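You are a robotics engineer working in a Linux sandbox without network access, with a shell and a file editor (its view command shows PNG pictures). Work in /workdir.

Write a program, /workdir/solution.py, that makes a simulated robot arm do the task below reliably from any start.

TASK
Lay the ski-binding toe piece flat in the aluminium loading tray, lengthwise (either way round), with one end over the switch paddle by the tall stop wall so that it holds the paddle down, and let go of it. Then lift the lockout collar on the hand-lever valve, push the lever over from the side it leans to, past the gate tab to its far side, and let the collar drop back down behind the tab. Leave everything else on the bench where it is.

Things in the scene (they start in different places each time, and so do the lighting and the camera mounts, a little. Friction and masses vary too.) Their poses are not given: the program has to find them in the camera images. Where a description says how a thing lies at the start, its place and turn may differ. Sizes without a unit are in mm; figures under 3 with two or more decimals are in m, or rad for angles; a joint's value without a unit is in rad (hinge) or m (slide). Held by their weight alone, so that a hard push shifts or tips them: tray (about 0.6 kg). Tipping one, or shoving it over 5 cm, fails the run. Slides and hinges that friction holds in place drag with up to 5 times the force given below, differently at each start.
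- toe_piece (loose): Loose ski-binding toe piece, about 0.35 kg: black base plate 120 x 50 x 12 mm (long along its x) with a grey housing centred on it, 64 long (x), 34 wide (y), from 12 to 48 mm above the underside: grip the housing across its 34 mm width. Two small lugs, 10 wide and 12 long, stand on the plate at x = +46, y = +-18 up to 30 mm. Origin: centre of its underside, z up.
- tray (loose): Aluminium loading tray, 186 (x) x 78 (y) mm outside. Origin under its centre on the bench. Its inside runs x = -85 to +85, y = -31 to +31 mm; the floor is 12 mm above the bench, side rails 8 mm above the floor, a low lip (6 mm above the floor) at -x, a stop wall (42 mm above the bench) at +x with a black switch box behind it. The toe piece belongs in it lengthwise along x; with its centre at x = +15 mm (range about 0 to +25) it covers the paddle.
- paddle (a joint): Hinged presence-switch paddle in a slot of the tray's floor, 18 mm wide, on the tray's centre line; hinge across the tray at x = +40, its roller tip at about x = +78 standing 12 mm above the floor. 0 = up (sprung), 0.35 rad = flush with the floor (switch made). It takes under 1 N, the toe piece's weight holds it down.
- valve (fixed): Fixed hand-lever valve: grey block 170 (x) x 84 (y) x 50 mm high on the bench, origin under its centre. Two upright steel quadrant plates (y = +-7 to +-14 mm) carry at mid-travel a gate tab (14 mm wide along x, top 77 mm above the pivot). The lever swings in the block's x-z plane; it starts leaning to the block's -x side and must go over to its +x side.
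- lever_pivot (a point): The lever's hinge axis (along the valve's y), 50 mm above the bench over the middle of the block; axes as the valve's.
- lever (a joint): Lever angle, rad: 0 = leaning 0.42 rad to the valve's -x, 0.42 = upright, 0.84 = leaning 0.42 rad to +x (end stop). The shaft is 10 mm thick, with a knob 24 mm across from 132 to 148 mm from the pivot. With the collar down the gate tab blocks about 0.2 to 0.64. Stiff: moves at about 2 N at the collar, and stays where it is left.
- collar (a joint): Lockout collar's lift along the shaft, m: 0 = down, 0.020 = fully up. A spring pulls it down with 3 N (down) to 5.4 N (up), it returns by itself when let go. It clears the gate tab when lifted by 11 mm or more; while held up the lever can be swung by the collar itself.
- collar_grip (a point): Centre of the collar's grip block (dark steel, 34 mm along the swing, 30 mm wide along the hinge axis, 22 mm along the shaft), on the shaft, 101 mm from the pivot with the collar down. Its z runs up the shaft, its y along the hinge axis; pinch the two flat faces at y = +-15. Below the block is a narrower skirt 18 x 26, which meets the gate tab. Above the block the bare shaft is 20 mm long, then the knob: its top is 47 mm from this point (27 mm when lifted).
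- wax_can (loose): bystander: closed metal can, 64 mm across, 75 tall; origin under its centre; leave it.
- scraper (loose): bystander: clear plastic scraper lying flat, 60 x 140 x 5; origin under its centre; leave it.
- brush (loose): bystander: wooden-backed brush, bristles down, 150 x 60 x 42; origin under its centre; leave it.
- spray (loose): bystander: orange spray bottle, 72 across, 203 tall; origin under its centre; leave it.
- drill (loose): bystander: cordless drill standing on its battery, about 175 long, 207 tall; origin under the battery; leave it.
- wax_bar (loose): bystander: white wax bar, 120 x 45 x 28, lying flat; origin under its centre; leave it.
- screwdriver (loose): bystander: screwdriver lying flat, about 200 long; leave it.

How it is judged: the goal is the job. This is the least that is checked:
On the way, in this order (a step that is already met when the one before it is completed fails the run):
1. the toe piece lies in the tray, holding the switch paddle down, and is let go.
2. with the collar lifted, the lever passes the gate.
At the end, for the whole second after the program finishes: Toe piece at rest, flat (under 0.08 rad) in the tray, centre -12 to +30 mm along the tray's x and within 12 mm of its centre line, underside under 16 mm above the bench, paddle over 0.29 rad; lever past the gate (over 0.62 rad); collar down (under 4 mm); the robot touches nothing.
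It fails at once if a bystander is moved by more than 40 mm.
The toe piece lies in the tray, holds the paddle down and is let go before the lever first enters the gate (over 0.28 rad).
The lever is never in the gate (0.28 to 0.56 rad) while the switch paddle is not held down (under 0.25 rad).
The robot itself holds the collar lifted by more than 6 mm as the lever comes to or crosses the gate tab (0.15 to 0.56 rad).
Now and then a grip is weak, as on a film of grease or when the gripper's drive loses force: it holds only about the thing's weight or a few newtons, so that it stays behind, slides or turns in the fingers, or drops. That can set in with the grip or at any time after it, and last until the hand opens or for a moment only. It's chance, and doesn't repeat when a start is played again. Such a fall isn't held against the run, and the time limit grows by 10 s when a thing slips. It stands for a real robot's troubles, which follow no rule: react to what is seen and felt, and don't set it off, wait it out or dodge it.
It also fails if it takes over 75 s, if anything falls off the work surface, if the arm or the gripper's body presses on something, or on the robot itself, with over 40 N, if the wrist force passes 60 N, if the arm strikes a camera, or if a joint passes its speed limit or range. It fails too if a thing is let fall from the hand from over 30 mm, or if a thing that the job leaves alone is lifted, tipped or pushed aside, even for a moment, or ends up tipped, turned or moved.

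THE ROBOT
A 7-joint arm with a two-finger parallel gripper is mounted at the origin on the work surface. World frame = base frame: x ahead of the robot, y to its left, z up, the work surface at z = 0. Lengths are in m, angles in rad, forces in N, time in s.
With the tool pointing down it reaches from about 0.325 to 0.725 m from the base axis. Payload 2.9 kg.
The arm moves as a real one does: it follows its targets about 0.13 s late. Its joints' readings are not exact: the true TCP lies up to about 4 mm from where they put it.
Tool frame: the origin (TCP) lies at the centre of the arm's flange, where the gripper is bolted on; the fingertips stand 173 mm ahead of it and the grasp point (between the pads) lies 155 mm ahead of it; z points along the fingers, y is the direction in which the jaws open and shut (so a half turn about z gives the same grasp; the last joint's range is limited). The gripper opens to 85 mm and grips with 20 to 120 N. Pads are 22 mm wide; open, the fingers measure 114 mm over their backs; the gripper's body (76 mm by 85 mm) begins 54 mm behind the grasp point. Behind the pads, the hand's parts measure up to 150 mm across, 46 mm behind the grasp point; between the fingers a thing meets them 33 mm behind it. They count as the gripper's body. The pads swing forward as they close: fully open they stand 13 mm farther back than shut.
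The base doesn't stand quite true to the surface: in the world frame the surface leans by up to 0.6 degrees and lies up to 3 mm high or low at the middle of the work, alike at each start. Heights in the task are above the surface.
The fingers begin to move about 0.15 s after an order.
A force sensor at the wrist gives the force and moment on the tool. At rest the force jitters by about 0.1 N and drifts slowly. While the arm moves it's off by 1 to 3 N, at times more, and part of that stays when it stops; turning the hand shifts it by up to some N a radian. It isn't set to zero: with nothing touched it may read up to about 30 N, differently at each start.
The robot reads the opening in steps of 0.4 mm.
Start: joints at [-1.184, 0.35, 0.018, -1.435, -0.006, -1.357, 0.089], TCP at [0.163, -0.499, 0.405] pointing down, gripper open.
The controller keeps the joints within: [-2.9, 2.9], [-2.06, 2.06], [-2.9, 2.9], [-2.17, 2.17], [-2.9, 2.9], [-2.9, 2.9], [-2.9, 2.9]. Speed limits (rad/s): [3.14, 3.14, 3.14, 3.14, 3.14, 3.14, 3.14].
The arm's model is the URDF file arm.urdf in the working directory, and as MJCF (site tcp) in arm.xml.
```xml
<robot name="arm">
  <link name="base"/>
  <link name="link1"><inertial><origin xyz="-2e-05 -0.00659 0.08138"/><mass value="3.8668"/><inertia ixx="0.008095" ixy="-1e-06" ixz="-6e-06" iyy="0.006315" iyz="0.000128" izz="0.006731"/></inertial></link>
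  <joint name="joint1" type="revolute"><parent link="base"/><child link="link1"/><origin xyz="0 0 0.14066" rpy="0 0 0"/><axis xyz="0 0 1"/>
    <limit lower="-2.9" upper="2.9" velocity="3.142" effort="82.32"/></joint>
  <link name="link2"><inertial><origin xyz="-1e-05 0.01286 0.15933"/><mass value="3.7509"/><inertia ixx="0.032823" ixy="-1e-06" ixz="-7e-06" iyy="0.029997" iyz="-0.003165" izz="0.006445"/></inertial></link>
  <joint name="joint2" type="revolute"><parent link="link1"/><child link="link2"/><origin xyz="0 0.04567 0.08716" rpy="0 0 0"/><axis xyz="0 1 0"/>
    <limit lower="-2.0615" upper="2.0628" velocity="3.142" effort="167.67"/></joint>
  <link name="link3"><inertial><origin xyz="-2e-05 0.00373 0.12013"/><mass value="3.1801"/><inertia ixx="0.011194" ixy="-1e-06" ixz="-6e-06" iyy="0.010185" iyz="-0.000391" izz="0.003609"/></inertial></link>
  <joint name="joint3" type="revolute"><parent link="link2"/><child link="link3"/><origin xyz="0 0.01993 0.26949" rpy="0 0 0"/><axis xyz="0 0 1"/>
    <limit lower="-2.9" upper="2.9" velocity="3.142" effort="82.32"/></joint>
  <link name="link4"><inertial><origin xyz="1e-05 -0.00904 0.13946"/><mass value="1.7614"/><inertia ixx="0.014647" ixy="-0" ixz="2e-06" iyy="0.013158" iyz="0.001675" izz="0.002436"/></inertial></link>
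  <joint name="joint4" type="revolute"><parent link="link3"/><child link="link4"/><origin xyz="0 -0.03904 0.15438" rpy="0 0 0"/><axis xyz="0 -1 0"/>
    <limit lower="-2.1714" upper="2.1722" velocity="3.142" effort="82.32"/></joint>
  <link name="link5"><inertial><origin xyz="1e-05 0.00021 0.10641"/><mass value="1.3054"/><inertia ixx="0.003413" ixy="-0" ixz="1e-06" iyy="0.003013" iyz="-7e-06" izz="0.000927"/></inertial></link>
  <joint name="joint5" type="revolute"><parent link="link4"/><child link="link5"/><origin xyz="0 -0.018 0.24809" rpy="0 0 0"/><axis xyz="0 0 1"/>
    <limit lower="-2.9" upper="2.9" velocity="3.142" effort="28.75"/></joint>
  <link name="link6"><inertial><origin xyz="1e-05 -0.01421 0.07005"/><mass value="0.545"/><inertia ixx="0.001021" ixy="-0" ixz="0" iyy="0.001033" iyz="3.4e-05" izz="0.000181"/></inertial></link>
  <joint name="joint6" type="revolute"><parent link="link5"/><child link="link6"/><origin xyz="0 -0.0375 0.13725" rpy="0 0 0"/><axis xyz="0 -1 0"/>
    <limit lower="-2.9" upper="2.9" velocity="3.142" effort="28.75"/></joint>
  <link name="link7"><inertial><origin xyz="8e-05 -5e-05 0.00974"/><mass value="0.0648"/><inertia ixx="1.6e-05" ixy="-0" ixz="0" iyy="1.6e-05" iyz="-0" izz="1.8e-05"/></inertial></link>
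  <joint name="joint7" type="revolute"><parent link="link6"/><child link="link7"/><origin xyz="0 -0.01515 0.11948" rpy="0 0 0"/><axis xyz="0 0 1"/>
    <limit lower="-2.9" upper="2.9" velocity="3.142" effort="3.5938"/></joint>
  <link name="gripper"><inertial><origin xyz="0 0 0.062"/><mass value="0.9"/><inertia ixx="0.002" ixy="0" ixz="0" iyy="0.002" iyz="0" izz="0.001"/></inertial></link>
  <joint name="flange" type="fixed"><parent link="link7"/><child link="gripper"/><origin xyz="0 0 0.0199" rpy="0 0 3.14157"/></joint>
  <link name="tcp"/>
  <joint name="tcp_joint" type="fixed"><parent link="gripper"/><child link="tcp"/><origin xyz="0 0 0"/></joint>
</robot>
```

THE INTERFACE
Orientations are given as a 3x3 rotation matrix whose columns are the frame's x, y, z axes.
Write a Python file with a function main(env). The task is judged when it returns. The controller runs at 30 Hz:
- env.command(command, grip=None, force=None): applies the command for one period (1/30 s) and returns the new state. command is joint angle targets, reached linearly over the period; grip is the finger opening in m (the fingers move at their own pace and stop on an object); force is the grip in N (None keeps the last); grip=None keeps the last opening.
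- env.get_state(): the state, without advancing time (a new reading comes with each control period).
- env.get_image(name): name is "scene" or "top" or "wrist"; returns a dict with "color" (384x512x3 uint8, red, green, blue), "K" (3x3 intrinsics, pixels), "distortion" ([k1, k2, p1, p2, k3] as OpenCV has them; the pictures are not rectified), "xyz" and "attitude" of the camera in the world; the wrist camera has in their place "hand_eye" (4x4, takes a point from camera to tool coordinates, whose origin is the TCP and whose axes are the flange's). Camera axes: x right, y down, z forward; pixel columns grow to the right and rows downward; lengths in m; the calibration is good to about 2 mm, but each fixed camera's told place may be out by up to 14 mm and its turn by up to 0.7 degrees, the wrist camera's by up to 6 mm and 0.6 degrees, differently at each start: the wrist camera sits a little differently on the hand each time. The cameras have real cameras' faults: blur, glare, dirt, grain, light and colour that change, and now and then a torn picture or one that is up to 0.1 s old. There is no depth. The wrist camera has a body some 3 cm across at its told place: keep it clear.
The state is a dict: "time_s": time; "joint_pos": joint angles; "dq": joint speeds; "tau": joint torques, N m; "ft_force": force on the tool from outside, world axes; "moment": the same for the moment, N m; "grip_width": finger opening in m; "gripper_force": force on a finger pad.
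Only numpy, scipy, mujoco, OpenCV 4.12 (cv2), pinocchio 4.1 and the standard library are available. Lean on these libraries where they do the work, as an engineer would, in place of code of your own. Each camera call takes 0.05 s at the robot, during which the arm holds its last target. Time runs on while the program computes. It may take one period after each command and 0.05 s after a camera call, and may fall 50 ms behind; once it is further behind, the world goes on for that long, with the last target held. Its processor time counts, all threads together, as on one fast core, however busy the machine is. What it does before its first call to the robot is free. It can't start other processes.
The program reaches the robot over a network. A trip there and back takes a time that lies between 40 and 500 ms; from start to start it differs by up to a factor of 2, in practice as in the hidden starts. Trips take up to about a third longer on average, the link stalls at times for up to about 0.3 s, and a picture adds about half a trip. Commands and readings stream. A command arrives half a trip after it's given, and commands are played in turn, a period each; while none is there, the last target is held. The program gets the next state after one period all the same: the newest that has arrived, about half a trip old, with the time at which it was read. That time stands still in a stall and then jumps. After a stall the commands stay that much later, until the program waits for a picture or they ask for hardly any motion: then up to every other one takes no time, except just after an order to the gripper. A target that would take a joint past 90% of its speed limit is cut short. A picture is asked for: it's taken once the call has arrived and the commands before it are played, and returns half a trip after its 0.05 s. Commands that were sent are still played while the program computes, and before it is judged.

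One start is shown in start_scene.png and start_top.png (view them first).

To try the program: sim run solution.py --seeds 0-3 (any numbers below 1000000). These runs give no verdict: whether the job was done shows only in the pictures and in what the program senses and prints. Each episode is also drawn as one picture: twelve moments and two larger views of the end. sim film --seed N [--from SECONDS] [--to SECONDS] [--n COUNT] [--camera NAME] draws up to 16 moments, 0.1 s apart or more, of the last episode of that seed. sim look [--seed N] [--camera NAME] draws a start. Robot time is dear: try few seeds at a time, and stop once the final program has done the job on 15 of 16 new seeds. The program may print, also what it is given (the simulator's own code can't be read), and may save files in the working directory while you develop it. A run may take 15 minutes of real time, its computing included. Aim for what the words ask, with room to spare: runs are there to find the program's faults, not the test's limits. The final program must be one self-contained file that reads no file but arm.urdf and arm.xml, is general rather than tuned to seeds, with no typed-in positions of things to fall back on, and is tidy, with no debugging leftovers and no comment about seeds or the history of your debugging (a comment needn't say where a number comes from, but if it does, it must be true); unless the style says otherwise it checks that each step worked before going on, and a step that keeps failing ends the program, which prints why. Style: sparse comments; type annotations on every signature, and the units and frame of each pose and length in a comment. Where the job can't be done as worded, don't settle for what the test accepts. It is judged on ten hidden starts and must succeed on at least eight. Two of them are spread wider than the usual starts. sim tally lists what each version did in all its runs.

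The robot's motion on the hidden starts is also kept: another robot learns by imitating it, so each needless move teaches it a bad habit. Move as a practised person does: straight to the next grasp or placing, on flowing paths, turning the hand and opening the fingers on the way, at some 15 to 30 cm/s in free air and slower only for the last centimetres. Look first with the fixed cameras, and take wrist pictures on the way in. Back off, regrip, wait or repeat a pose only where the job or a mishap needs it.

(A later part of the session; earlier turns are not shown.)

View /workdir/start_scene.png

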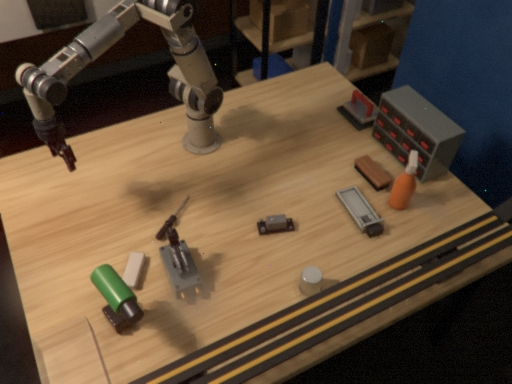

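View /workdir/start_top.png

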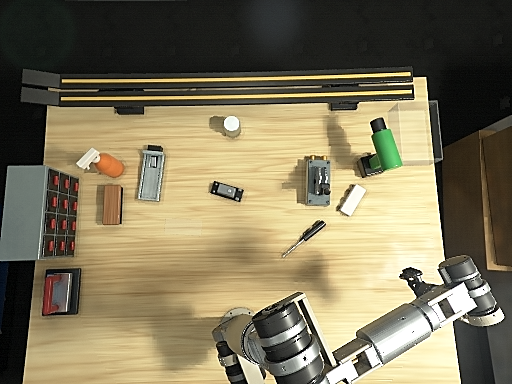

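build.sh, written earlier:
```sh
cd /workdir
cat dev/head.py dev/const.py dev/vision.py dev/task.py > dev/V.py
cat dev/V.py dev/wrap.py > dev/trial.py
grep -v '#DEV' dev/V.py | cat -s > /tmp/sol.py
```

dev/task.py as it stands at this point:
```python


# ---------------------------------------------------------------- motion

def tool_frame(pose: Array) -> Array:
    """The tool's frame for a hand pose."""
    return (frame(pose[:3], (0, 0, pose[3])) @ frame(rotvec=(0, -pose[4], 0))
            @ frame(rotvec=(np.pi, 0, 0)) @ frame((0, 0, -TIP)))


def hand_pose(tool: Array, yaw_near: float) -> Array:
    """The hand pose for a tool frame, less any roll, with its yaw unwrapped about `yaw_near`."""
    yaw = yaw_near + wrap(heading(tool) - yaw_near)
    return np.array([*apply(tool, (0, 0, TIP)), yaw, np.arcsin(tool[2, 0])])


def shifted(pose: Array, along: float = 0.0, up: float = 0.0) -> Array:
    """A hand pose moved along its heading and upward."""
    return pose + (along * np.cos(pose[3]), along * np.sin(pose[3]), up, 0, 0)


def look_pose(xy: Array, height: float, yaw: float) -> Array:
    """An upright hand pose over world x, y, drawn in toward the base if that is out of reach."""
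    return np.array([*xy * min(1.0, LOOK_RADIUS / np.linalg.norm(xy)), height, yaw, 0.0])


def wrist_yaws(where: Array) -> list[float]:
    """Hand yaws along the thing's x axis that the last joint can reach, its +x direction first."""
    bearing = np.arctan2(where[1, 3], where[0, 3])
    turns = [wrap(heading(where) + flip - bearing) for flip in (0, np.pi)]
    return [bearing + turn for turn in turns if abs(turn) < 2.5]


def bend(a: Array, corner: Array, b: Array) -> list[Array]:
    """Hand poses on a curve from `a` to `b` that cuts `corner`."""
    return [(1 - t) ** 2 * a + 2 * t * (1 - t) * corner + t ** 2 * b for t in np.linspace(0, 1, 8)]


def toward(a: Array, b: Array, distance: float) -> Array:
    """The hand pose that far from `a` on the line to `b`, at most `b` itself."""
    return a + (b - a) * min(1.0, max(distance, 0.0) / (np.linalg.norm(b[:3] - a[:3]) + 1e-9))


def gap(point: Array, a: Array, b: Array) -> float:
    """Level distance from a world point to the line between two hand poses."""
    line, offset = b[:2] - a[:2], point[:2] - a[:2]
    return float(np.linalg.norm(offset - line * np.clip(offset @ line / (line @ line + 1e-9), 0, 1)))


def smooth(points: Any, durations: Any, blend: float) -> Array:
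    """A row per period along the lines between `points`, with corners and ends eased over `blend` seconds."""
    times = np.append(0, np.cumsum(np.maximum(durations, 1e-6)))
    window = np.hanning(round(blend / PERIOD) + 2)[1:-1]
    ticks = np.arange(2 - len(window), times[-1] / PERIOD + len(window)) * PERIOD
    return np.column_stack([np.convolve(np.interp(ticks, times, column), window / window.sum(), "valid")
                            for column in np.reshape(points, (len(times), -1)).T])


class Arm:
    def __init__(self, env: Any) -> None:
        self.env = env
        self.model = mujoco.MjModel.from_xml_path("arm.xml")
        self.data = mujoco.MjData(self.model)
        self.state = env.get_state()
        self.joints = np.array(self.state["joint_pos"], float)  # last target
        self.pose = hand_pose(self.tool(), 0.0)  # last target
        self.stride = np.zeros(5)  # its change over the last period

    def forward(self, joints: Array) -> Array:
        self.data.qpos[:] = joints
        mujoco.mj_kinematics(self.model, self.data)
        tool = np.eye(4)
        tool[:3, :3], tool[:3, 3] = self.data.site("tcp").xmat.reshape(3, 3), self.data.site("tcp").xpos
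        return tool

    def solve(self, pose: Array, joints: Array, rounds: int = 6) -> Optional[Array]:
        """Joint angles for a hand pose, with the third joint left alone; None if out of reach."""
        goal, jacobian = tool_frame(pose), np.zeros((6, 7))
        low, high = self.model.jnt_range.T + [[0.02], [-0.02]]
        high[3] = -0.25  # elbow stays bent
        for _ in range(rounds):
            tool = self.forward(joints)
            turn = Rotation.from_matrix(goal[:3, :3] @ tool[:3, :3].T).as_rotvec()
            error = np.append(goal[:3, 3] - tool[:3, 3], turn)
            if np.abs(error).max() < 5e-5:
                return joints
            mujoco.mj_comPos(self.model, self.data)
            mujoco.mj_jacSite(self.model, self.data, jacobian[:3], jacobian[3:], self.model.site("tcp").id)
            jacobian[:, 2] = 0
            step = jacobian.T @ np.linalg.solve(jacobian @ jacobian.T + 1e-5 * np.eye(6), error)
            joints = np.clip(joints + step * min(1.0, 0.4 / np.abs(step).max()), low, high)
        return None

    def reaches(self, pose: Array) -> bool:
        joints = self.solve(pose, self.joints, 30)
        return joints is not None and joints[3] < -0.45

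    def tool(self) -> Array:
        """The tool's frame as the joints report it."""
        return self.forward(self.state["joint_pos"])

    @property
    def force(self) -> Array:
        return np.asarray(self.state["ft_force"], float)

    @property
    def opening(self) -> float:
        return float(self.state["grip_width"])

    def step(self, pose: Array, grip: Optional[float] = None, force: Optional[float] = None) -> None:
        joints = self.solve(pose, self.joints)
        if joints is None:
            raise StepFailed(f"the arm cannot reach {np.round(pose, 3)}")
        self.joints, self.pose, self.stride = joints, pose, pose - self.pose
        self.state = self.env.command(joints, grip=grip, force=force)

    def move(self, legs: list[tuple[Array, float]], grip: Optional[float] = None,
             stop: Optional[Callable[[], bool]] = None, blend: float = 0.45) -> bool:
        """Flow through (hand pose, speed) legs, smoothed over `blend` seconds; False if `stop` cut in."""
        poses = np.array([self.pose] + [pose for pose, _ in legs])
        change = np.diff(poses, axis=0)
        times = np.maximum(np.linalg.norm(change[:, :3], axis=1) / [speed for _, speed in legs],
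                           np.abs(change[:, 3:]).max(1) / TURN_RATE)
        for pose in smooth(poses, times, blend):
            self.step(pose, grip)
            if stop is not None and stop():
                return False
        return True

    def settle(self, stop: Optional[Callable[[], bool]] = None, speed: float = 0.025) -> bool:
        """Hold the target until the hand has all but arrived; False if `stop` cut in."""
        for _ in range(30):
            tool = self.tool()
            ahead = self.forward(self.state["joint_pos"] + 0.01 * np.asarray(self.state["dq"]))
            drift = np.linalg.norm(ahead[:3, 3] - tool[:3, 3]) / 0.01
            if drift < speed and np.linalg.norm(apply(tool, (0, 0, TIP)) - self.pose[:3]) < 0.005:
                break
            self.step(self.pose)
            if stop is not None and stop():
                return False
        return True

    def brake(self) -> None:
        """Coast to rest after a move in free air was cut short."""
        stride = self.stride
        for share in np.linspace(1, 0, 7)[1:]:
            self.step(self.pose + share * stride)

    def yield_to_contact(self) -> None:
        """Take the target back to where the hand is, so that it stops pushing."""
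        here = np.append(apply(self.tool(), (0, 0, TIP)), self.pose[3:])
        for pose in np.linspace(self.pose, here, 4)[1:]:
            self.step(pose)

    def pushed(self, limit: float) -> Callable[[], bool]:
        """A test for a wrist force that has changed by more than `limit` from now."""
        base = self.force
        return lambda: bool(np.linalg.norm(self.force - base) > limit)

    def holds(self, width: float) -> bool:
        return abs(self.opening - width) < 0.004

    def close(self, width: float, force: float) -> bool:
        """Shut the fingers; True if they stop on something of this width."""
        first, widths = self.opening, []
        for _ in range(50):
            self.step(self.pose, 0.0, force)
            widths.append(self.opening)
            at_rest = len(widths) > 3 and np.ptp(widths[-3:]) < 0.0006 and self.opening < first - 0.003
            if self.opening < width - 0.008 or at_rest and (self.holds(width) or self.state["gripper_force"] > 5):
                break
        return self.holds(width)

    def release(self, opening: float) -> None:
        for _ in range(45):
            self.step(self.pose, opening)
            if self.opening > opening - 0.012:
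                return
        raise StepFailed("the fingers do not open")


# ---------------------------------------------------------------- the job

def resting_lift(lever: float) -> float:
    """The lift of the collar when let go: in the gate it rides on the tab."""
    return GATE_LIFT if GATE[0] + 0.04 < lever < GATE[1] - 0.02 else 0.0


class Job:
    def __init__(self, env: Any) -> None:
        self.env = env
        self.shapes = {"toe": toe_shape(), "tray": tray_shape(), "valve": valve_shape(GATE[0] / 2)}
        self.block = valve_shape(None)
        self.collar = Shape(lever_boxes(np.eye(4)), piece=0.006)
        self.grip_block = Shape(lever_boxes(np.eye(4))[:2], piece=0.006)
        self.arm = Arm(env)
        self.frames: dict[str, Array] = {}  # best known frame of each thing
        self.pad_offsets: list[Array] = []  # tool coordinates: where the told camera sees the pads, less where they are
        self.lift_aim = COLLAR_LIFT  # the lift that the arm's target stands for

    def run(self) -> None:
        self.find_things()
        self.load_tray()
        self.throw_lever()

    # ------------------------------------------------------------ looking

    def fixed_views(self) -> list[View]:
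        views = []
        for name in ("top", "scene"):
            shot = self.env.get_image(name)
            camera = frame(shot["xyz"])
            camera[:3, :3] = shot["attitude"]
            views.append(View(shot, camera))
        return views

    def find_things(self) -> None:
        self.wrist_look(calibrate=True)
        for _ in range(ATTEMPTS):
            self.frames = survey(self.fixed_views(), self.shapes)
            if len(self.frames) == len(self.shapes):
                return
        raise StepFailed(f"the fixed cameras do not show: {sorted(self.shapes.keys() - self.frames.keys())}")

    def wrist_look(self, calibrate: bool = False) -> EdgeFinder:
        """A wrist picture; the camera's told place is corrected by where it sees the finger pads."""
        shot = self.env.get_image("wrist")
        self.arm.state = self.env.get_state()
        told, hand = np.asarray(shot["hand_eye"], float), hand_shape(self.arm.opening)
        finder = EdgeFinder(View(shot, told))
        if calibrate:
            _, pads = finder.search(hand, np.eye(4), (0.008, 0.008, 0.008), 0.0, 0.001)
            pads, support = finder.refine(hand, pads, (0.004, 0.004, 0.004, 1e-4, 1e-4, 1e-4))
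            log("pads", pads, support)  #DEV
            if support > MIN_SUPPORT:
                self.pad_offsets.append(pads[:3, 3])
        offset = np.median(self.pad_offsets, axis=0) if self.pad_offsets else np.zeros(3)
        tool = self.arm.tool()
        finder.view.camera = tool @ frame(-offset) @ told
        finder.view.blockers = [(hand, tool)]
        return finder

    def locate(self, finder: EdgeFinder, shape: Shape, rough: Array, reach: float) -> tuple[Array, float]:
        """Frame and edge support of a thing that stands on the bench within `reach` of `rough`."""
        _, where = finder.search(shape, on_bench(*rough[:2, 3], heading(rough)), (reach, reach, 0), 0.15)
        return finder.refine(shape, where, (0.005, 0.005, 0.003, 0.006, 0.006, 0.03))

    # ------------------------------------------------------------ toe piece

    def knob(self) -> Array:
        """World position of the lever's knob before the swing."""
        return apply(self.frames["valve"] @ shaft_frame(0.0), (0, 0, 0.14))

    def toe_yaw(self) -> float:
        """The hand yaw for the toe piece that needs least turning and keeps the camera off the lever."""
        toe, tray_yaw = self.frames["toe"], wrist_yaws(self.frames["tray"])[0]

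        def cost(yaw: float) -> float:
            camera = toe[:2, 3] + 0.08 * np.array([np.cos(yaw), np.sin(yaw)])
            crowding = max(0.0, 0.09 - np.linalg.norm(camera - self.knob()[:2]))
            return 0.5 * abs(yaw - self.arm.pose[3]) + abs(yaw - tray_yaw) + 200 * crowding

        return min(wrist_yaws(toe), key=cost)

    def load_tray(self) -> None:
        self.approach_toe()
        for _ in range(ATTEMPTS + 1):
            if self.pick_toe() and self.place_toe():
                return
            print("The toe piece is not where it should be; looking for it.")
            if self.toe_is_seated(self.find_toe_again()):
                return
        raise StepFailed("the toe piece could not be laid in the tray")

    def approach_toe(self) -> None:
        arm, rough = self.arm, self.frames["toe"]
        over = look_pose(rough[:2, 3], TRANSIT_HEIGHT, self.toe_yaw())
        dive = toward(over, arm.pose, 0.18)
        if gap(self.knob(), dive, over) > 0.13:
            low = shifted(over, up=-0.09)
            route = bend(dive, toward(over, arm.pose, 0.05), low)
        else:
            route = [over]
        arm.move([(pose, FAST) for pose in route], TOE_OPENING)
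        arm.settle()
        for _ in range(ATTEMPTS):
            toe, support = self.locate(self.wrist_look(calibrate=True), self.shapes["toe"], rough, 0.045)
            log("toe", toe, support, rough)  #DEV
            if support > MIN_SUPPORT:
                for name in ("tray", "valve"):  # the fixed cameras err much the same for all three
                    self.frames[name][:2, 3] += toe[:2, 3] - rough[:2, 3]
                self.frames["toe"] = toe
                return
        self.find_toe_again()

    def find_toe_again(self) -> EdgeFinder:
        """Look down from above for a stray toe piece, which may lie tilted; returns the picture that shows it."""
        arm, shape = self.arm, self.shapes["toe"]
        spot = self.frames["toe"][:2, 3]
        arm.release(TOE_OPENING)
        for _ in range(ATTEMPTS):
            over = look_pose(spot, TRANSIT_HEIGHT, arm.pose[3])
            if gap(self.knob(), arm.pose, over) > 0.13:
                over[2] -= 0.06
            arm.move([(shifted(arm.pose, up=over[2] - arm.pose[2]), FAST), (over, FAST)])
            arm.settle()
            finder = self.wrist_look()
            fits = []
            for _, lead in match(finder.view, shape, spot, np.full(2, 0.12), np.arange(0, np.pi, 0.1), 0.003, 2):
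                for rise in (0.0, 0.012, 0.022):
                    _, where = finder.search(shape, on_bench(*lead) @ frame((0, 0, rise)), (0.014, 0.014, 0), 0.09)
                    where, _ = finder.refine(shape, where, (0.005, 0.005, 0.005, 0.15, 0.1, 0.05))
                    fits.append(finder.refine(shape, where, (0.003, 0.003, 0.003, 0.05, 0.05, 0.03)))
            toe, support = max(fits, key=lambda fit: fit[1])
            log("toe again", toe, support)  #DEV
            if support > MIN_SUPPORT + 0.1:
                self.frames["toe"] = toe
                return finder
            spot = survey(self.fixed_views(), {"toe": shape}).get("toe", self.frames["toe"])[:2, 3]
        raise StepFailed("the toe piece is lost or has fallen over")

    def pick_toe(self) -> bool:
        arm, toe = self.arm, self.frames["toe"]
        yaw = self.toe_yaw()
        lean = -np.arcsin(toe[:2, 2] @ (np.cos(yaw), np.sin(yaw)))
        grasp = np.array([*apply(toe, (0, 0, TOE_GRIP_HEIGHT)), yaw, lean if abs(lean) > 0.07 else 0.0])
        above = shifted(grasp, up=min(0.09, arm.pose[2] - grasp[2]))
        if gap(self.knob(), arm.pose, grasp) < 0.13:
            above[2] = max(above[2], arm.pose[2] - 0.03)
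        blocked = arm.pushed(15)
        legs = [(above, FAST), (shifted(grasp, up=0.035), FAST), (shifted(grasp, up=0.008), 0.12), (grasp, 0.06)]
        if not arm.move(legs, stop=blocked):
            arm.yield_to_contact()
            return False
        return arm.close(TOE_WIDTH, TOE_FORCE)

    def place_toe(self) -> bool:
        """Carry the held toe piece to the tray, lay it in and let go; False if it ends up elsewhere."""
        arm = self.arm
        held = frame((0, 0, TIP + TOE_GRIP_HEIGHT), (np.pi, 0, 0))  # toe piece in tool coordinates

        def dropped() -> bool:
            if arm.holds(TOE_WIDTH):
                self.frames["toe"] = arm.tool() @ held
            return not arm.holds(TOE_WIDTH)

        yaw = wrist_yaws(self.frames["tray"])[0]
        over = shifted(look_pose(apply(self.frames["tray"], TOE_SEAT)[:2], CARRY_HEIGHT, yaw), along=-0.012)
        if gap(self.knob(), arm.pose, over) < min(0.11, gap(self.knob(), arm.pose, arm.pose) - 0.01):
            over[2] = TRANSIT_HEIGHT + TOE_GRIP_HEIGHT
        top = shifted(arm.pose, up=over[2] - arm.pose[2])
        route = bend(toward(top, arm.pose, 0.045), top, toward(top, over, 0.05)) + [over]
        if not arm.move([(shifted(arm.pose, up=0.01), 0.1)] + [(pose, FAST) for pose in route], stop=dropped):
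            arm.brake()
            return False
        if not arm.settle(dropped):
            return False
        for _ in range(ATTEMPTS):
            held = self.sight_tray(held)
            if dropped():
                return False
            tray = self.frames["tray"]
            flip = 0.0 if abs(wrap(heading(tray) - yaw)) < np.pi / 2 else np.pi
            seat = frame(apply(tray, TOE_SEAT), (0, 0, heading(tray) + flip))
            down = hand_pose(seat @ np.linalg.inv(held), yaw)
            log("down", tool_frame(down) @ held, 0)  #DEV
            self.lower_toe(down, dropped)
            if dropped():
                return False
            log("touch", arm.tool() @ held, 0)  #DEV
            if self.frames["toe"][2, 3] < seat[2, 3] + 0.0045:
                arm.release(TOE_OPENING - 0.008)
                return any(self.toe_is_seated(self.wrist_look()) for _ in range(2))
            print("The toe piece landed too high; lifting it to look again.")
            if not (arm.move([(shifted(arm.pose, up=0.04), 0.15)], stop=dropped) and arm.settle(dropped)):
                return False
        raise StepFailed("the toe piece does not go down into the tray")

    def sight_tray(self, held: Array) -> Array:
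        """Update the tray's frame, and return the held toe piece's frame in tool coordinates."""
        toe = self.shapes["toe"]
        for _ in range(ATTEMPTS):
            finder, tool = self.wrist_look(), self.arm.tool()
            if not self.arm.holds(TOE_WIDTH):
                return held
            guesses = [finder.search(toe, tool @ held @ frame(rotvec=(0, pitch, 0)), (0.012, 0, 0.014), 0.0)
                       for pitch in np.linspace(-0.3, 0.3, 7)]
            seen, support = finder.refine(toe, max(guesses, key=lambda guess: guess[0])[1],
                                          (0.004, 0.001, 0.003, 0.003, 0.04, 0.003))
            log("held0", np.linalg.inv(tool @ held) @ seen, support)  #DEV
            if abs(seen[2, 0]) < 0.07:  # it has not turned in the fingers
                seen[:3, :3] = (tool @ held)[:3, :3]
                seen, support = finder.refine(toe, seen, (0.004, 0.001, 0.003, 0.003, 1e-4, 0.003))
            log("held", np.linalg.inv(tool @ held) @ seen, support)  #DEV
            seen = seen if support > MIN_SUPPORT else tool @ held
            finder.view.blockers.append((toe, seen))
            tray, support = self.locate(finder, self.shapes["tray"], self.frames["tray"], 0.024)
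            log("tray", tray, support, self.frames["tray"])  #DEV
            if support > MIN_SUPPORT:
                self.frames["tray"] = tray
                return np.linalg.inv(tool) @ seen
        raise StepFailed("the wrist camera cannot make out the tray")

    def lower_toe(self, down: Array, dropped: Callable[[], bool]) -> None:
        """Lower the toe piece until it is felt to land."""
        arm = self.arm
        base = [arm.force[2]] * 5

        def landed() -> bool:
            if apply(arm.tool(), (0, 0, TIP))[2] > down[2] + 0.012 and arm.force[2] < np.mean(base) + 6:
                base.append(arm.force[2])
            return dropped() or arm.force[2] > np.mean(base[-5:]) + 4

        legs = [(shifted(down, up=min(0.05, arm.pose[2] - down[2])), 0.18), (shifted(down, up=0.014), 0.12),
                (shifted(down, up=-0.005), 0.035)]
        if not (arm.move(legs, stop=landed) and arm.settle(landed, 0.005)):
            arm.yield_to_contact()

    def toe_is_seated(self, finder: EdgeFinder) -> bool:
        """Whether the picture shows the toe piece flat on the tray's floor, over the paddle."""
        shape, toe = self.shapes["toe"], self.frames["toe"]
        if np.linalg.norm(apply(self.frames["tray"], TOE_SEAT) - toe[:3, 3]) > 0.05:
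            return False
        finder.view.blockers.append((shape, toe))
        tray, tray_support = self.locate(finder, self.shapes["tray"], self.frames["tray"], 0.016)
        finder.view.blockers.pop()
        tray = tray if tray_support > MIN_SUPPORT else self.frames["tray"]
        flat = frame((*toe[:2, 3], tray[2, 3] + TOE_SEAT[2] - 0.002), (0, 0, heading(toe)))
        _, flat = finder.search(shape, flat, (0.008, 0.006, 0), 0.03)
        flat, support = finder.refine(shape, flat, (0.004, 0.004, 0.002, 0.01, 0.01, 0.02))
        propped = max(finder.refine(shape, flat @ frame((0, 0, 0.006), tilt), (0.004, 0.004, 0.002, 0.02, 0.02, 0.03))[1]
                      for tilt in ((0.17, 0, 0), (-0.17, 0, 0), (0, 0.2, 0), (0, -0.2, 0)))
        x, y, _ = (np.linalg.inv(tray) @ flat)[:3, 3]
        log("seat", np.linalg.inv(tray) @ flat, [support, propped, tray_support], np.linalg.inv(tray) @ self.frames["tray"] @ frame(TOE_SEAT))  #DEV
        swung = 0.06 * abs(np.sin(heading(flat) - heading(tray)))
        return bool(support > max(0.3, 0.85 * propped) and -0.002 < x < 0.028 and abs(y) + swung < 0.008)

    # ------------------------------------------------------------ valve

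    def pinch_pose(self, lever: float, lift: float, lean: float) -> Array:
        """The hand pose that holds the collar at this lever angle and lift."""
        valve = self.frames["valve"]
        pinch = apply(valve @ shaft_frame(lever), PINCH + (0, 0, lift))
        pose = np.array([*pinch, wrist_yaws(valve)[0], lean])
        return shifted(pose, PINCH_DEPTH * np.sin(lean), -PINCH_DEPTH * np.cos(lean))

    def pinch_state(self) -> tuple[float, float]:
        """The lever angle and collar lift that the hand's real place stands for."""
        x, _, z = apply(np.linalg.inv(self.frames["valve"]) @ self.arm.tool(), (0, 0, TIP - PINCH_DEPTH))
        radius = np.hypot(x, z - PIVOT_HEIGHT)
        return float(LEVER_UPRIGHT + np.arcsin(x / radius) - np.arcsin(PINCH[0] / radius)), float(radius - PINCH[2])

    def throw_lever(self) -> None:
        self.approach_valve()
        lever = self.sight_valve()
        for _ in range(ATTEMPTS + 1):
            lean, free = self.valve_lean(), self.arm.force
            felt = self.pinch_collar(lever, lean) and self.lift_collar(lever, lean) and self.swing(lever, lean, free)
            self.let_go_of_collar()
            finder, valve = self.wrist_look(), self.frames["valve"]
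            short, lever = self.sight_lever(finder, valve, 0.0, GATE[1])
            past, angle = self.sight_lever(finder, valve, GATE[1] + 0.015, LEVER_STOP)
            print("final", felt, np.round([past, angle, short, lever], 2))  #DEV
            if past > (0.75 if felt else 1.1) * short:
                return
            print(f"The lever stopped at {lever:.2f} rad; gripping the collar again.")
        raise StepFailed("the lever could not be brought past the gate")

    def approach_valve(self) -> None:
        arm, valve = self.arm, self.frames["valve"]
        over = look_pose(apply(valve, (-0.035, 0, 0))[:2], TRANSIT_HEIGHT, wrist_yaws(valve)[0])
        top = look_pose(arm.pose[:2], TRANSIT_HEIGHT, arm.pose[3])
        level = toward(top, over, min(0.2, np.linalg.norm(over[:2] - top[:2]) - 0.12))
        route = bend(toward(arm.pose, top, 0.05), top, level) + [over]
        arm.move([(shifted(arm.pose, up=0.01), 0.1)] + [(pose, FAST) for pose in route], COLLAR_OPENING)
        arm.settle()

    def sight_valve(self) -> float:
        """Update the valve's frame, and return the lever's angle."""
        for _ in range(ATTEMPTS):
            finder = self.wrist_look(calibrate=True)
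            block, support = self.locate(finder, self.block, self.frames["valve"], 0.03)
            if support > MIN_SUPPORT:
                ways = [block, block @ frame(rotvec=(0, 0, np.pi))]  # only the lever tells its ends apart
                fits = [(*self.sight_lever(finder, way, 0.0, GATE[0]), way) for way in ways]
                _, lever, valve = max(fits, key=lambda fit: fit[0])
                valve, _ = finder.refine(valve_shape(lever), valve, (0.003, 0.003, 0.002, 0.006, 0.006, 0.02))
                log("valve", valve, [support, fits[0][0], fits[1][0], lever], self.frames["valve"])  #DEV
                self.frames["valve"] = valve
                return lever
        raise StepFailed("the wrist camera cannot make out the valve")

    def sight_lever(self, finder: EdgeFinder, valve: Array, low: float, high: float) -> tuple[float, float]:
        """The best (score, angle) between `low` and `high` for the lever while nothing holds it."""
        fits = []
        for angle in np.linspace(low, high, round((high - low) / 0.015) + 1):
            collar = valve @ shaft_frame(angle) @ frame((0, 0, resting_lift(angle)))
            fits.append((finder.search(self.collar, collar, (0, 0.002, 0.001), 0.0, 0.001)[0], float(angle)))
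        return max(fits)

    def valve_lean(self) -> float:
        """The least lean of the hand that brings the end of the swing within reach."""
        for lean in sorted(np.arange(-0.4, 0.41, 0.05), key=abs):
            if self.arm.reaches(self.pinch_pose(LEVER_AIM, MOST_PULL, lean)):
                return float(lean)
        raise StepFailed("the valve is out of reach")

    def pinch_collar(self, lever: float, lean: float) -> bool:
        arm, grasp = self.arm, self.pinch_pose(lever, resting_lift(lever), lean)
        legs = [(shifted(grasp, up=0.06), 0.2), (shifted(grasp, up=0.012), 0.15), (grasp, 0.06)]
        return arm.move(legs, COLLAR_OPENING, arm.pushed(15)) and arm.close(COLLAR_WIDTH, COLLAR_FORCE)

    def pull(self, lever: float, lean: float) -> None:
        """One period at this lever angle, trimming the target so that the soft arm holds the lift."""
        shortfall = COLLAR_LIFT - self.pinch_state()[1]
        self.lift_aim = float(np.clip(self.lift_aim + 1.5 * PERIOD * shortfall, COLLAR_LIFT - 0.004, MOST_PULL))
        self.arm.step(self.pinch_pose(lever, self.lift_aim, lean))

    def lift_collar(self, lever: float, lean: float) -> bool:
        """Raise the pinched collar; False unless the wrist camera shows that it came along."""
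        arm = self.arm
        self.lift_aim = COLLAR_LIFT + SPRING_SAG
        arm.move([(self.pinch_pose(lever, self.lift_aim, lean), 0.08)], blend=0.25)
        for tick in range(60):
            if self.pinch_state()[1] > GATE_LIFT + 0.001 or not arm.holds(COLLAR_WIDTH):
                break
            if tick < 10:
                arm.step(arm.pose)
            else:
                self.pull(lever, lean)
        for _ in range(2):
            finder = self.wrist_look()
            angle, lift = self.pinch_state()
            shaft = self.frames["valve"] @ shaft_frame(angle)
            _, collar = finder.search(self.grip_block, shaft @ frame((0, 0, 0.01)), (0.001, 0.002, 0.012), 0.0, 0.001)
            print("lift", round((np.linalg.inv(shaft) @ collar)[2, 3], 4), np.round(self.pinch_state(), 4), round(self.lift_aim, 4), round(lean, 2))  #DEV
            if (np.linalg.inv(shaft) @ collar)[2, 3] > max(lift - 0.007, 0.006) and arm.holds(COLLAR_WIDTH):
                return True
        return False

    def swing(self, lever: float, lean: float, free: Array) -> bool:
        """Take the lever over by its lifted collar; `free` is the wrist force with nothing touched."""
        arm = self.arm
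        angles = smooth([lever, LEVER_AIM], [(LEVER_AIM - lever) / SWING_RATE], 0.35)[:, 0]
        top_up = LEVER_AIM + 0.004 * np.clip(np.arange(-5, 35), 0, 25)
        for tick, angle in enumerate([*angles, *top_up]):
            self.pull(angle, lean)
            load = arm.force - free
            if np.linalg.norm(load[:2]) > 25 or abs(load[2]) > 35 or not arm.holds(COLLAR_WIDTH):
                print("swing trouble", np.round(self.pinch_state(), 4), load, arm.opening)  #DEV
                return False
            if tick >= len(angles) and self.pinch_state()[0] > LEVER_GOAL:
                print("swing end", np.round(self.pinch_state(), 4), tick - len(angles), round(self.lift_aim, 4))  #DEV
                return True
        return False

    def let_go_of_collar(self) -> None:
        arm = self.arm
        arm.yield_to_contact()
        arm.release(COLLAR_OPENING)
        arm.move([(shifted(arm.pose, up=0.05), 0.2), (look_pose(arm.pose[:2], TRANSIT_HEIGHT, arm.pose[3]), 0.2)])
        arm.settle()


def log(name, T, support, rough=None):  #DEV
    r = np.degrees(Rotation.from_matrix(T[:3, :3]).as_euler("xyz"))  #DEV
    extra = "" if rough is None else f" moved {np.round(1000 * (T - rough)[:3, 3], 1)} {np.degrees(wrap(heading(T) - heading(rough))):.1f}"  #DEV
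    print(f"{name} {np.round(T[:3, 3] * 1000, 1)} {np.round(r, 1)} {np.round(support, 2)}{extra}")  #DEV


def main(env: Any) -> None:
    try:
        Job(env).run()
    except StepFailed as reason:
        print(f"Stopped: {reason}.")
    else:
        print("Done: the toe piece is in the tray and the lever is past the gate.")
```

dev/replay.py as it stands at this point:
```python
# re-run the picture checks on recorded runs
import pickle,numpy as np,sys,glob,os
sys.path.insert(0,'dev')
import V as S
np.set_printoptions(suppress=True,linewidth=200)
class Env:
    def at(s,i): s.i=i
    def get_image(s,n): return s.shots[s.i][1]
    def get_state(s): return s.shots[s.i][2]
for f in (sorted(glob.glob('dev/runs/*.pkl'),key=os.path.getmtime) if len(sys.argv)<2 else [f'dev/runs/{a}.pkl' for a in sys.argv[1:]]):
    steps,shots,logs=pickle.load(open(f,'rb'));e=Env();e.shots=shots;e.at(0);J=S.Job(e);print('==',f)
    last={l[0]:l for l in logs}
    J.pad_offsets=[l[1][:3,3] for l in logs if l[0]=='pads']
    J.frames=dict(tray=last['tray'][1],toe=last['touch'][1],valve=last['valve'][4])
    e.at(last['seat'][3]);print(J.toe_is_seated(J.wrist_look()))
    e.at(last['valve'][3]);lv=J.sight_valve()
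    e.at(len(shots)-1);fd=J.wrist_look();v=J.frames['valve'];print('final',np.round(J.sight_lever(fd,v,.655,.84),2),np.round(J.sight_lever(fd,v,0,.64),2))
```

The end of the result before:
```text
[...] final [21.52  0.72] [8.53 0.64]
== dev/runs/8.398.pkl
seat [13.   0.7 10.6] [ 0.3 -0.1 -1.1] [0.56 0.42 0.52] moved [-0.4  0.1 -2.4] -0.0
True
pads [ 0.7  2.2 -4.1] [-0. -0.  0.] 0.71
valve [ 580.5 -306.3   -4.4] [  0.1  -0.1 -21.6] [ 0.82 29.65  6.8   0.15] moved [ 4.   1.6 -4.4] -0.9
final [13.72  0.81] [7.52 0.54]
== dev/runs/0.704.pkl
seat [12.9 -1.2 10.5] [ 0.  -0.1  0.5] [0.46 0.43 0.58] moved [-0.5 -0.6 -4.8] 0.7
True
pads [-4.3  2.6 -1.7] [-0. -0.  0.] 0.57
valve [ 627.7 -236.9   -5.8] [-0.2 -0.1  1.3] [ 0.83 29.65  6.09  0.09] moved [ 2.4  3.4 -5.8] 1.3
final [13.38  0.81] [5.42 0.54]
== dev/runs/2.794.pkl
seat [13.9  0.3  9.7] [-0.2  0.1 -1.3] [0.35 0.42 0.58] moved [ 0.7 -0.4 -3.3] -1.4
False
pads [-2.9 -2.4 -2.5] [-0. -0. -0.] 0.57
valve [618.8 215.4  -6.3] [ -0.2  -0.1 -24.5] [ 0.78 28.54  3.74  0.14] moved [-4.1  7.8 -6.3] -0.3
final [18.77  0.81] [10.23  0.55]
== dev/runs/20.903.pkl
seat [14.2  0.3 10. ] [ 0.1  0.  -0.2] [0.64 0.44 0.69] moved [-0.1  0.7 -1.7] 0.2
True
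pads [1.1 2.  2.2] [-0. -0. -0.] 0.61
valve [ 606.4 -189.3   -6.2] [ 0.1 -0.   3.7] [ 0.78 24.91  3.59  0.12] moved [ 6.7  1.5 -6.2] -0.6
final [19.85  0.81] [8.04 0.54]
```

```bash
cd /workdir; python - <<'E'
s=open('dev/task.py').read()
a=s.index('    def toe_is_seated');b=s.index('    # ------------------------------------------------------------ valve')
s=s[:a]+'''    def toe_stayed(self) -> bool:
        """Whether the toe piece, just let go, is seen lying where it belongs."""
        shape = self.shapes["toe"]
        for _ in range(2):
            finder = self.wrist_look()
            _, toe = finder.search(shape, self.frames["toe"], (0.006, 0.004, 0.002), 0.0)
            toe, support = finder.refine(shape, toe, (0.003, 0.003, 0.002, 0.01, 0.01, 0.015))
            log("stay", np.linalg.inv(self.frames["toe"]) @ toe, support)  #DEV
            if support > MIN_SUPPORT - 0.07 and self.is_seated(toe, finder):
                return True
        return False

    def is_seated(self, toe: Array, finder: EdgeFinder) -> bool:
        """Whether this frame of the toe piece is flat on the floor of the pictured tray, over the paddle."""
        if np.linalg.norm(apply(self.frames["tray"], TOE_SEAT) - toe[:3, 3]) > 0.05:
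            return False
        finder.view.blockers.append((self.shapes["toe"], toe))
        tray, support = self.locate(finder, self.shapes["tray"], self.frames["tray"], 0.016)
        inside = np.linalg.inv(tray if support > MIN_SUPPORT else self.frames["tray"]) @ toe
        log("seat", inside, support)  #DEV
        x, y, z = inside[:3, 3]
        sideways = abs(y) + 0.06 * abs(inside[1, 0])
        return bool(-0.002 < x < 0.028 and sideways < 0.0075 and z < 0.016 and inside[2, 2] > np.cos(0.06))

'''+s[b:]
s=s.replace("return any(self.toe_is_seated(self.wrist_look()) for _ in range(2))","return self.toe_stayed()")
s=s.replace('''            if self.toe_is_seated(self.find_toe_again()):
''','''            finder = self.find_toe_again()
            if self.is_seated(self.frames["toe"], finder):
''').replace("seat[2, 3] + 0.0045","seat[2, 3] + 0.004").replace("(0.003, 0.003, 0.002, 0.006, 0.006, 0.02)","(0.003, 0.003, 1e-4, 0.006, 0.006, 0.02)")
open('dev/task.py','w').write(s)
E
sed -i 's/J.toe_is_seated(J.wrist_look())/J.toe_stayed()/' dev/replay.py; sh dev/build.sh; python dev/replay.py | grep -v pads; sim run dev/trial.py --seeds 5-7;  sim run dev/trial.py --seeds 11
```

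```text
== dev/runs/9.226.pkl
stay [-0.7  0.2 -2.6] [ 0.2  0.1 -0.1] 0.6
seat [12.5  1.2 10.5] [ 0.2  0.1 -0.1] 0.63
True
valve [ 499.5 -298.9   -4.2] [ 0.3  0.1 -5.6] [ 0.8  26.09  2.96  0.05] moved [ 4.6  1.1 -4.2] 0.1
final [21.62  0.72] [8.32 0.64]
== dev/runs/8.398.pkl
stay [-0.3  0.2 -2.4] [ 0.3  0.1 -0.4] 0.58
seat [13.   1.1  8. ] [ 0.3 -0.  -1.4] 0.5
True
valve [ 580.5 -306.4   -2.9] [  0.    0.  -21.6] [ 0.82 29.65  6.8   0.15] moved [ 4.   1.4 -2.9] -0.9
final [13.66  0.81] [7.92 0.54]
== dev/runs/0.704.pkl
stay [-0.9  0.2  1.5] [-0.1  0.   0.1] 0.48
seat [13.6 -1.4 14.1] [-0.1  0.  -0.3] 0.58
True
valve [ 627.7 -237.    -4.8] [-0.2  0.   1.3] [ 0.83 29.65  6.09  0.09] moved [ 2.4  3.4 -4.8] 1.3
final [13.3   0.81] [5.51 0.54]
== dev/runs/2.794.pkl
stay [2.2 0.4 0.1] [0.2 0.  0.4] 0.45
seat [14.  -0.9 10.8] [0.1 0.  0.2] 0.58
True
valve [618.9 215.3  -5.2] [ -0.2   0.  -24.5] [ 0.78 28.54  3.74  0.14] moved [-4.1  7.7 -5.2] -0.2
final [18.65  0.81] [10.5   0.55]
== dev/runs/20.903.pkl
stay [-0.1 -0.4 -2.4] [0.1 0.1 0. ] 0.64
seat [14.2  0.4 10.1] [ 0.1 -0.1 -0.3] 0.67
True
valve [ 606.4 -189.5   -4.5] [0.1 0.1 3.7] [ 0.78 24.91  3.59  0.12] moved [ 6.7  1.3 -4.5] -0.6
final [21.05  0.82] [8.42 0.55]
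seed 5: ran (21.23 s, 0.87 s of it while the program computed)
  peaks (forces smoothed over 0.04 s; joint_speed as a share of its limit): {'wrist_N': 13.54, 'joint_speed': 0.25}
  printed:
     0.10 pads [4.5 3.3 2.5] [-0.  0. -0.] 0.6
     4.78 pads [3.9 3.3 2.7] [-0. -0.  0.] 0.57
     4.78 toe [460.9 114.4  -3.1] [-0.   0.1 19.6] 0.91 moved [-1.9  3.6 -3.1] -1.1
     9.03 held0 [-2.  -0.   0.2] [ 0.   0.9 -0. ] 0.54
     9.03 held [-1.9 -0.  -0.5] [ 0.  0. -0.] 0.56
     9.03 tray [ 429.1 -264.3    0.8] [ -0.   -0.1 -10.6] 0.79 moved [ 3.5 -2.3  0.8] -1.3
     9.03 down [ 441.9 -266.7   12.8] [  0.    0.  -10.6] 0
    10.62 touch [ 442.4 -266.8   10.7] [  0.   -0.  -10.5] 0
    11.16 stay [-0.5  0.4  1.3] [0.3 0.  0. ] 0.51
    11.16 seat [13.  -2.1 11.9] [0.3 0.  0.1] 0.6
    14.52 pads [ 4.3  3.2 -0.1] [-0. -0. -0.] 0.61
    14.56 valve [532.5 306.6  -5. ] [ -0.3   0.1 -10.6] [ 0.79 27.18  6.66  0.12] moved [-1.8  2.9 -5. ] -1.3
    lift 0.019 [0.1193 0.014 ] 0.021 -0.0
    swing end [0.7896 0.0145] 0 0.0201
    final True [16.02  0.79  6.69  0.51]
    Done: the toe piece is in the tray and the lever is past the gate.
    log 4.328
seed 6: ran (20.73 s, 0.68 s of it while the program computed)
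  peaks (forces smoothed over 0.04 s; joint_speed as a share of its limit): {'wrist_N': 18.44, 'joint_speed': 0.4}
  printed:
     0.12 pads [-0.   3.9 -4.8] [ 0.  0. -0.] 0.5
     3.51 pads [ 0.2  3.9 -6.4] [ 0. -0. -0.] 0.47
     3.51 toe [ 457.1 -143.6   -2.3] [ 0.   0.  58.4] 0.66 moved [ 0.7  7.7 -2.3] -1.6
     8.22 held0 [-0.9  0.1  3.2] [0.  0.2 0. ] 0.44
     8.22 held [-1.   0.2  2.9] [ 0. -0.  0.] 0.42
     8.22 tray [550.5 307.6  -2.4] [-0.  -0.  -5.8] 0.73 moved [ 1.4 -4.5 -2.4] -0.1
     8.22 down [563.4 306.3   9.6] [ 0.  -0.  -5.8] 0
     9.68 touch [563.7 306.8  10.3] [-0.  -0.1 -5.7] 0
    10.20 stay [ 2.2 -0.3 -1.9] [ 0.4 -0.1  0.2] 0.45
    10.20 seat [16.2  2.  10.6] [ 0.4 -0.2  0.3] 0.56
    13.41 pads [ 0.1  3.8 -6.7] [ 0. -0. -0.] 0.51
    13.46 valve [ 613.9 -192.6   -4.1] [  0.1   0.1 -17.8] [ 0.71 13.55  1.39  0.14] moved [-0.6 -1.2 -4.1] 2.9
    lift 0.018 [0.132  0.0147] 0.021 -0.0
    swing end [0.7832 0.0154] 2 0.019
    final True [16.03  0.81  6.92  0.54]
    Done: the toe piece is in the tray and the lever is past the gate.
    log 9.485
seed 7: ran (21.61 s, 0.74 s of it while the program computed)
  peaks (forces smoothed over 0.04 s; joint_speed as a share of its limit): {'wrist_N': 10.03, 'joint_speed': 0.24}
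  printed:
     0.10 pads [-0.3  0.4 -1.5] [ 0.  0. -0.] 0.51
     4.58 pads [-1.1  0.2 -1.2] [-0. -0.  0.] 0.64
     4.58 toe [515.3  78.   -2.4] [ 0.   0.1 52.1] 0.9 moved [ 2.  -1.5 -2.4] 1.4
     9.20 held0 [-0.   0.2 -5.1] [0.  0.9 0. ] 0.68
     9.20 held [ 0.1  0.2 -5.4] [0. 0. 0.] 0.62
     9.20 tray [ 5.472e+02 -3.021e+02  1.000e-01] [ -0.   -0.  -12.6] 0.78 moved [-0.2  8.9  0.1] -2.4
     9.20 down [ 559.9 -304.9   12.1] [  0.   -0.  -12.6] 0
    10.67 touch [ 560.2 -305.1    9.8] [  0.   -0.  -12.3] 0
    11.12 stay [ 0.1 -0.7  0.8] [0.3 0.1 0.2] 0.57
    11.12 seat [13.3  0.4 10.4] [0.3 0.2 0.7] 0.61
    14.99 pads [-0.8  0.3 -1.3] [-0. -0.  0.] 0.62
    14.99 valve [517.5 376.4  -5.5] [-0.2  0.1 29.4] [ 0.86 24.58  5.74  0.15] moved [ 0.   3.6 -5.5] -0.6
    lift 0.013 [0.1477 0.0143] 0.021 -0.0
    swing end [0.8043 0.015 ] 0 0.02
    final True [17.15  0.81  7.33  0.54]
    Done: the toe piece is in the tray and the lever is past the gate.
    log 5.136
seed 5 drawn, picture: /workdir/pics/film_10_5.png
seed 6 drawn, picture: /workdir/pics/film_10_6.png
seed 7 drawn, picture: /workdir/pics/film_10_7.png
3 run
seed 11: ran (30.88 s, 0.84 s of it while the program computed)
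  peaks (forces smoothed over 0.04 s; joint_speed as a share of its limit): {'wrist_N': 8.65, 'joint_speed': 0.32}
  printed:
     0.10 pads [-4.2  3.7  0.9] [ 0. -0. -0.] 0.65
     4.17 pads [-5.   3.5  0.3] [-0. -0. -0.] 0.52
     4.17 toe [603.  -64.6  -2.8] [-0.   0.  63.6] 0.86 moved [11.   6.  -2.8] -2.1
     8.45 held0 [-0.6 -0.4 -1.6] [-0.   1.1 -0. ] 0.58
     8.45 held [-0.4 -0.5 -1.8] [-0.  0. -0.] 0.53
     8.45 tray [499.  282.3  -1.1] [ -0.   -0.  -22.1] 0.82 moved [ 3.  -0.8 -1.1] -1.4
     8.45 down [511.  277.4  10.9] [ -0.   -0.  -22.1] 0
     9.98 touch [510.9 277.8   6.7] [  0.    0.  -22.1] 0
    10.43 stay [ 1.2  0.3 -0.8] [-0.   0.  -0.4] 0.44
    10.43 seat [14.2  0.6  7.9] [-0.  -0.1 -0.5] 0.55
    13.25 pads [-4.6  3.6  2.5] [-0.  0. -0.] 0.58
    13.25 valve [ 478.7 -151.6   -3.9] [ -0.4  -0.1 -29.4] [8.20e-01 3.39e+01 6.81e+00 3.00e-02] moved [ 0.  13.  -3.9] 0.6
    lift 0.007 [0.0344 0.0176] 0.021 -0.0
    lift 0.007 [0.0341 0.0178] 0.021 -0.0
    final False [9.350e+00 6.600e-01 1.479e+01 1.000e-02]
    The lever stopped at 0.01 rad; gripping the collar again.
    lift 0.005 [0.0189 0.0175] 0.021 -0.0
    lift 0.005 [0.0187 0.0177] 0.021 -0.0
    final False [9.500e+00 7.000e-01 1.529e+01 1.000e-02]
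    The lever stopped at 0.01 rad; gripping the collar again.
    lift 0.005 [0.0219 0.0169] 0.021 -0.0
    lift 0.005 [0.0215 0.0173] 0.021 -0.0
    final False [1.070e+01 7.000e-01 1.546e+01 1.000e-02]
    The lever stopped at 0.01 rad; gripping the collar again.
    lift 0.005 [0.0221 0.017 ] 0.021 -0.0
    lift 0.005 [0.0217 0.0175] 0.021 -0.0
    final False [1.159e+01 7.200e-01 1.989e+01 1.000e-02]
    The lever stopped at 0.01 rad; gripping the collar again.
    Stopped: the lever could not be brought past the gate.
    log 14.104
seed 11 drawn, picture: /workdir/pics/film_11_11.png
1 run
```

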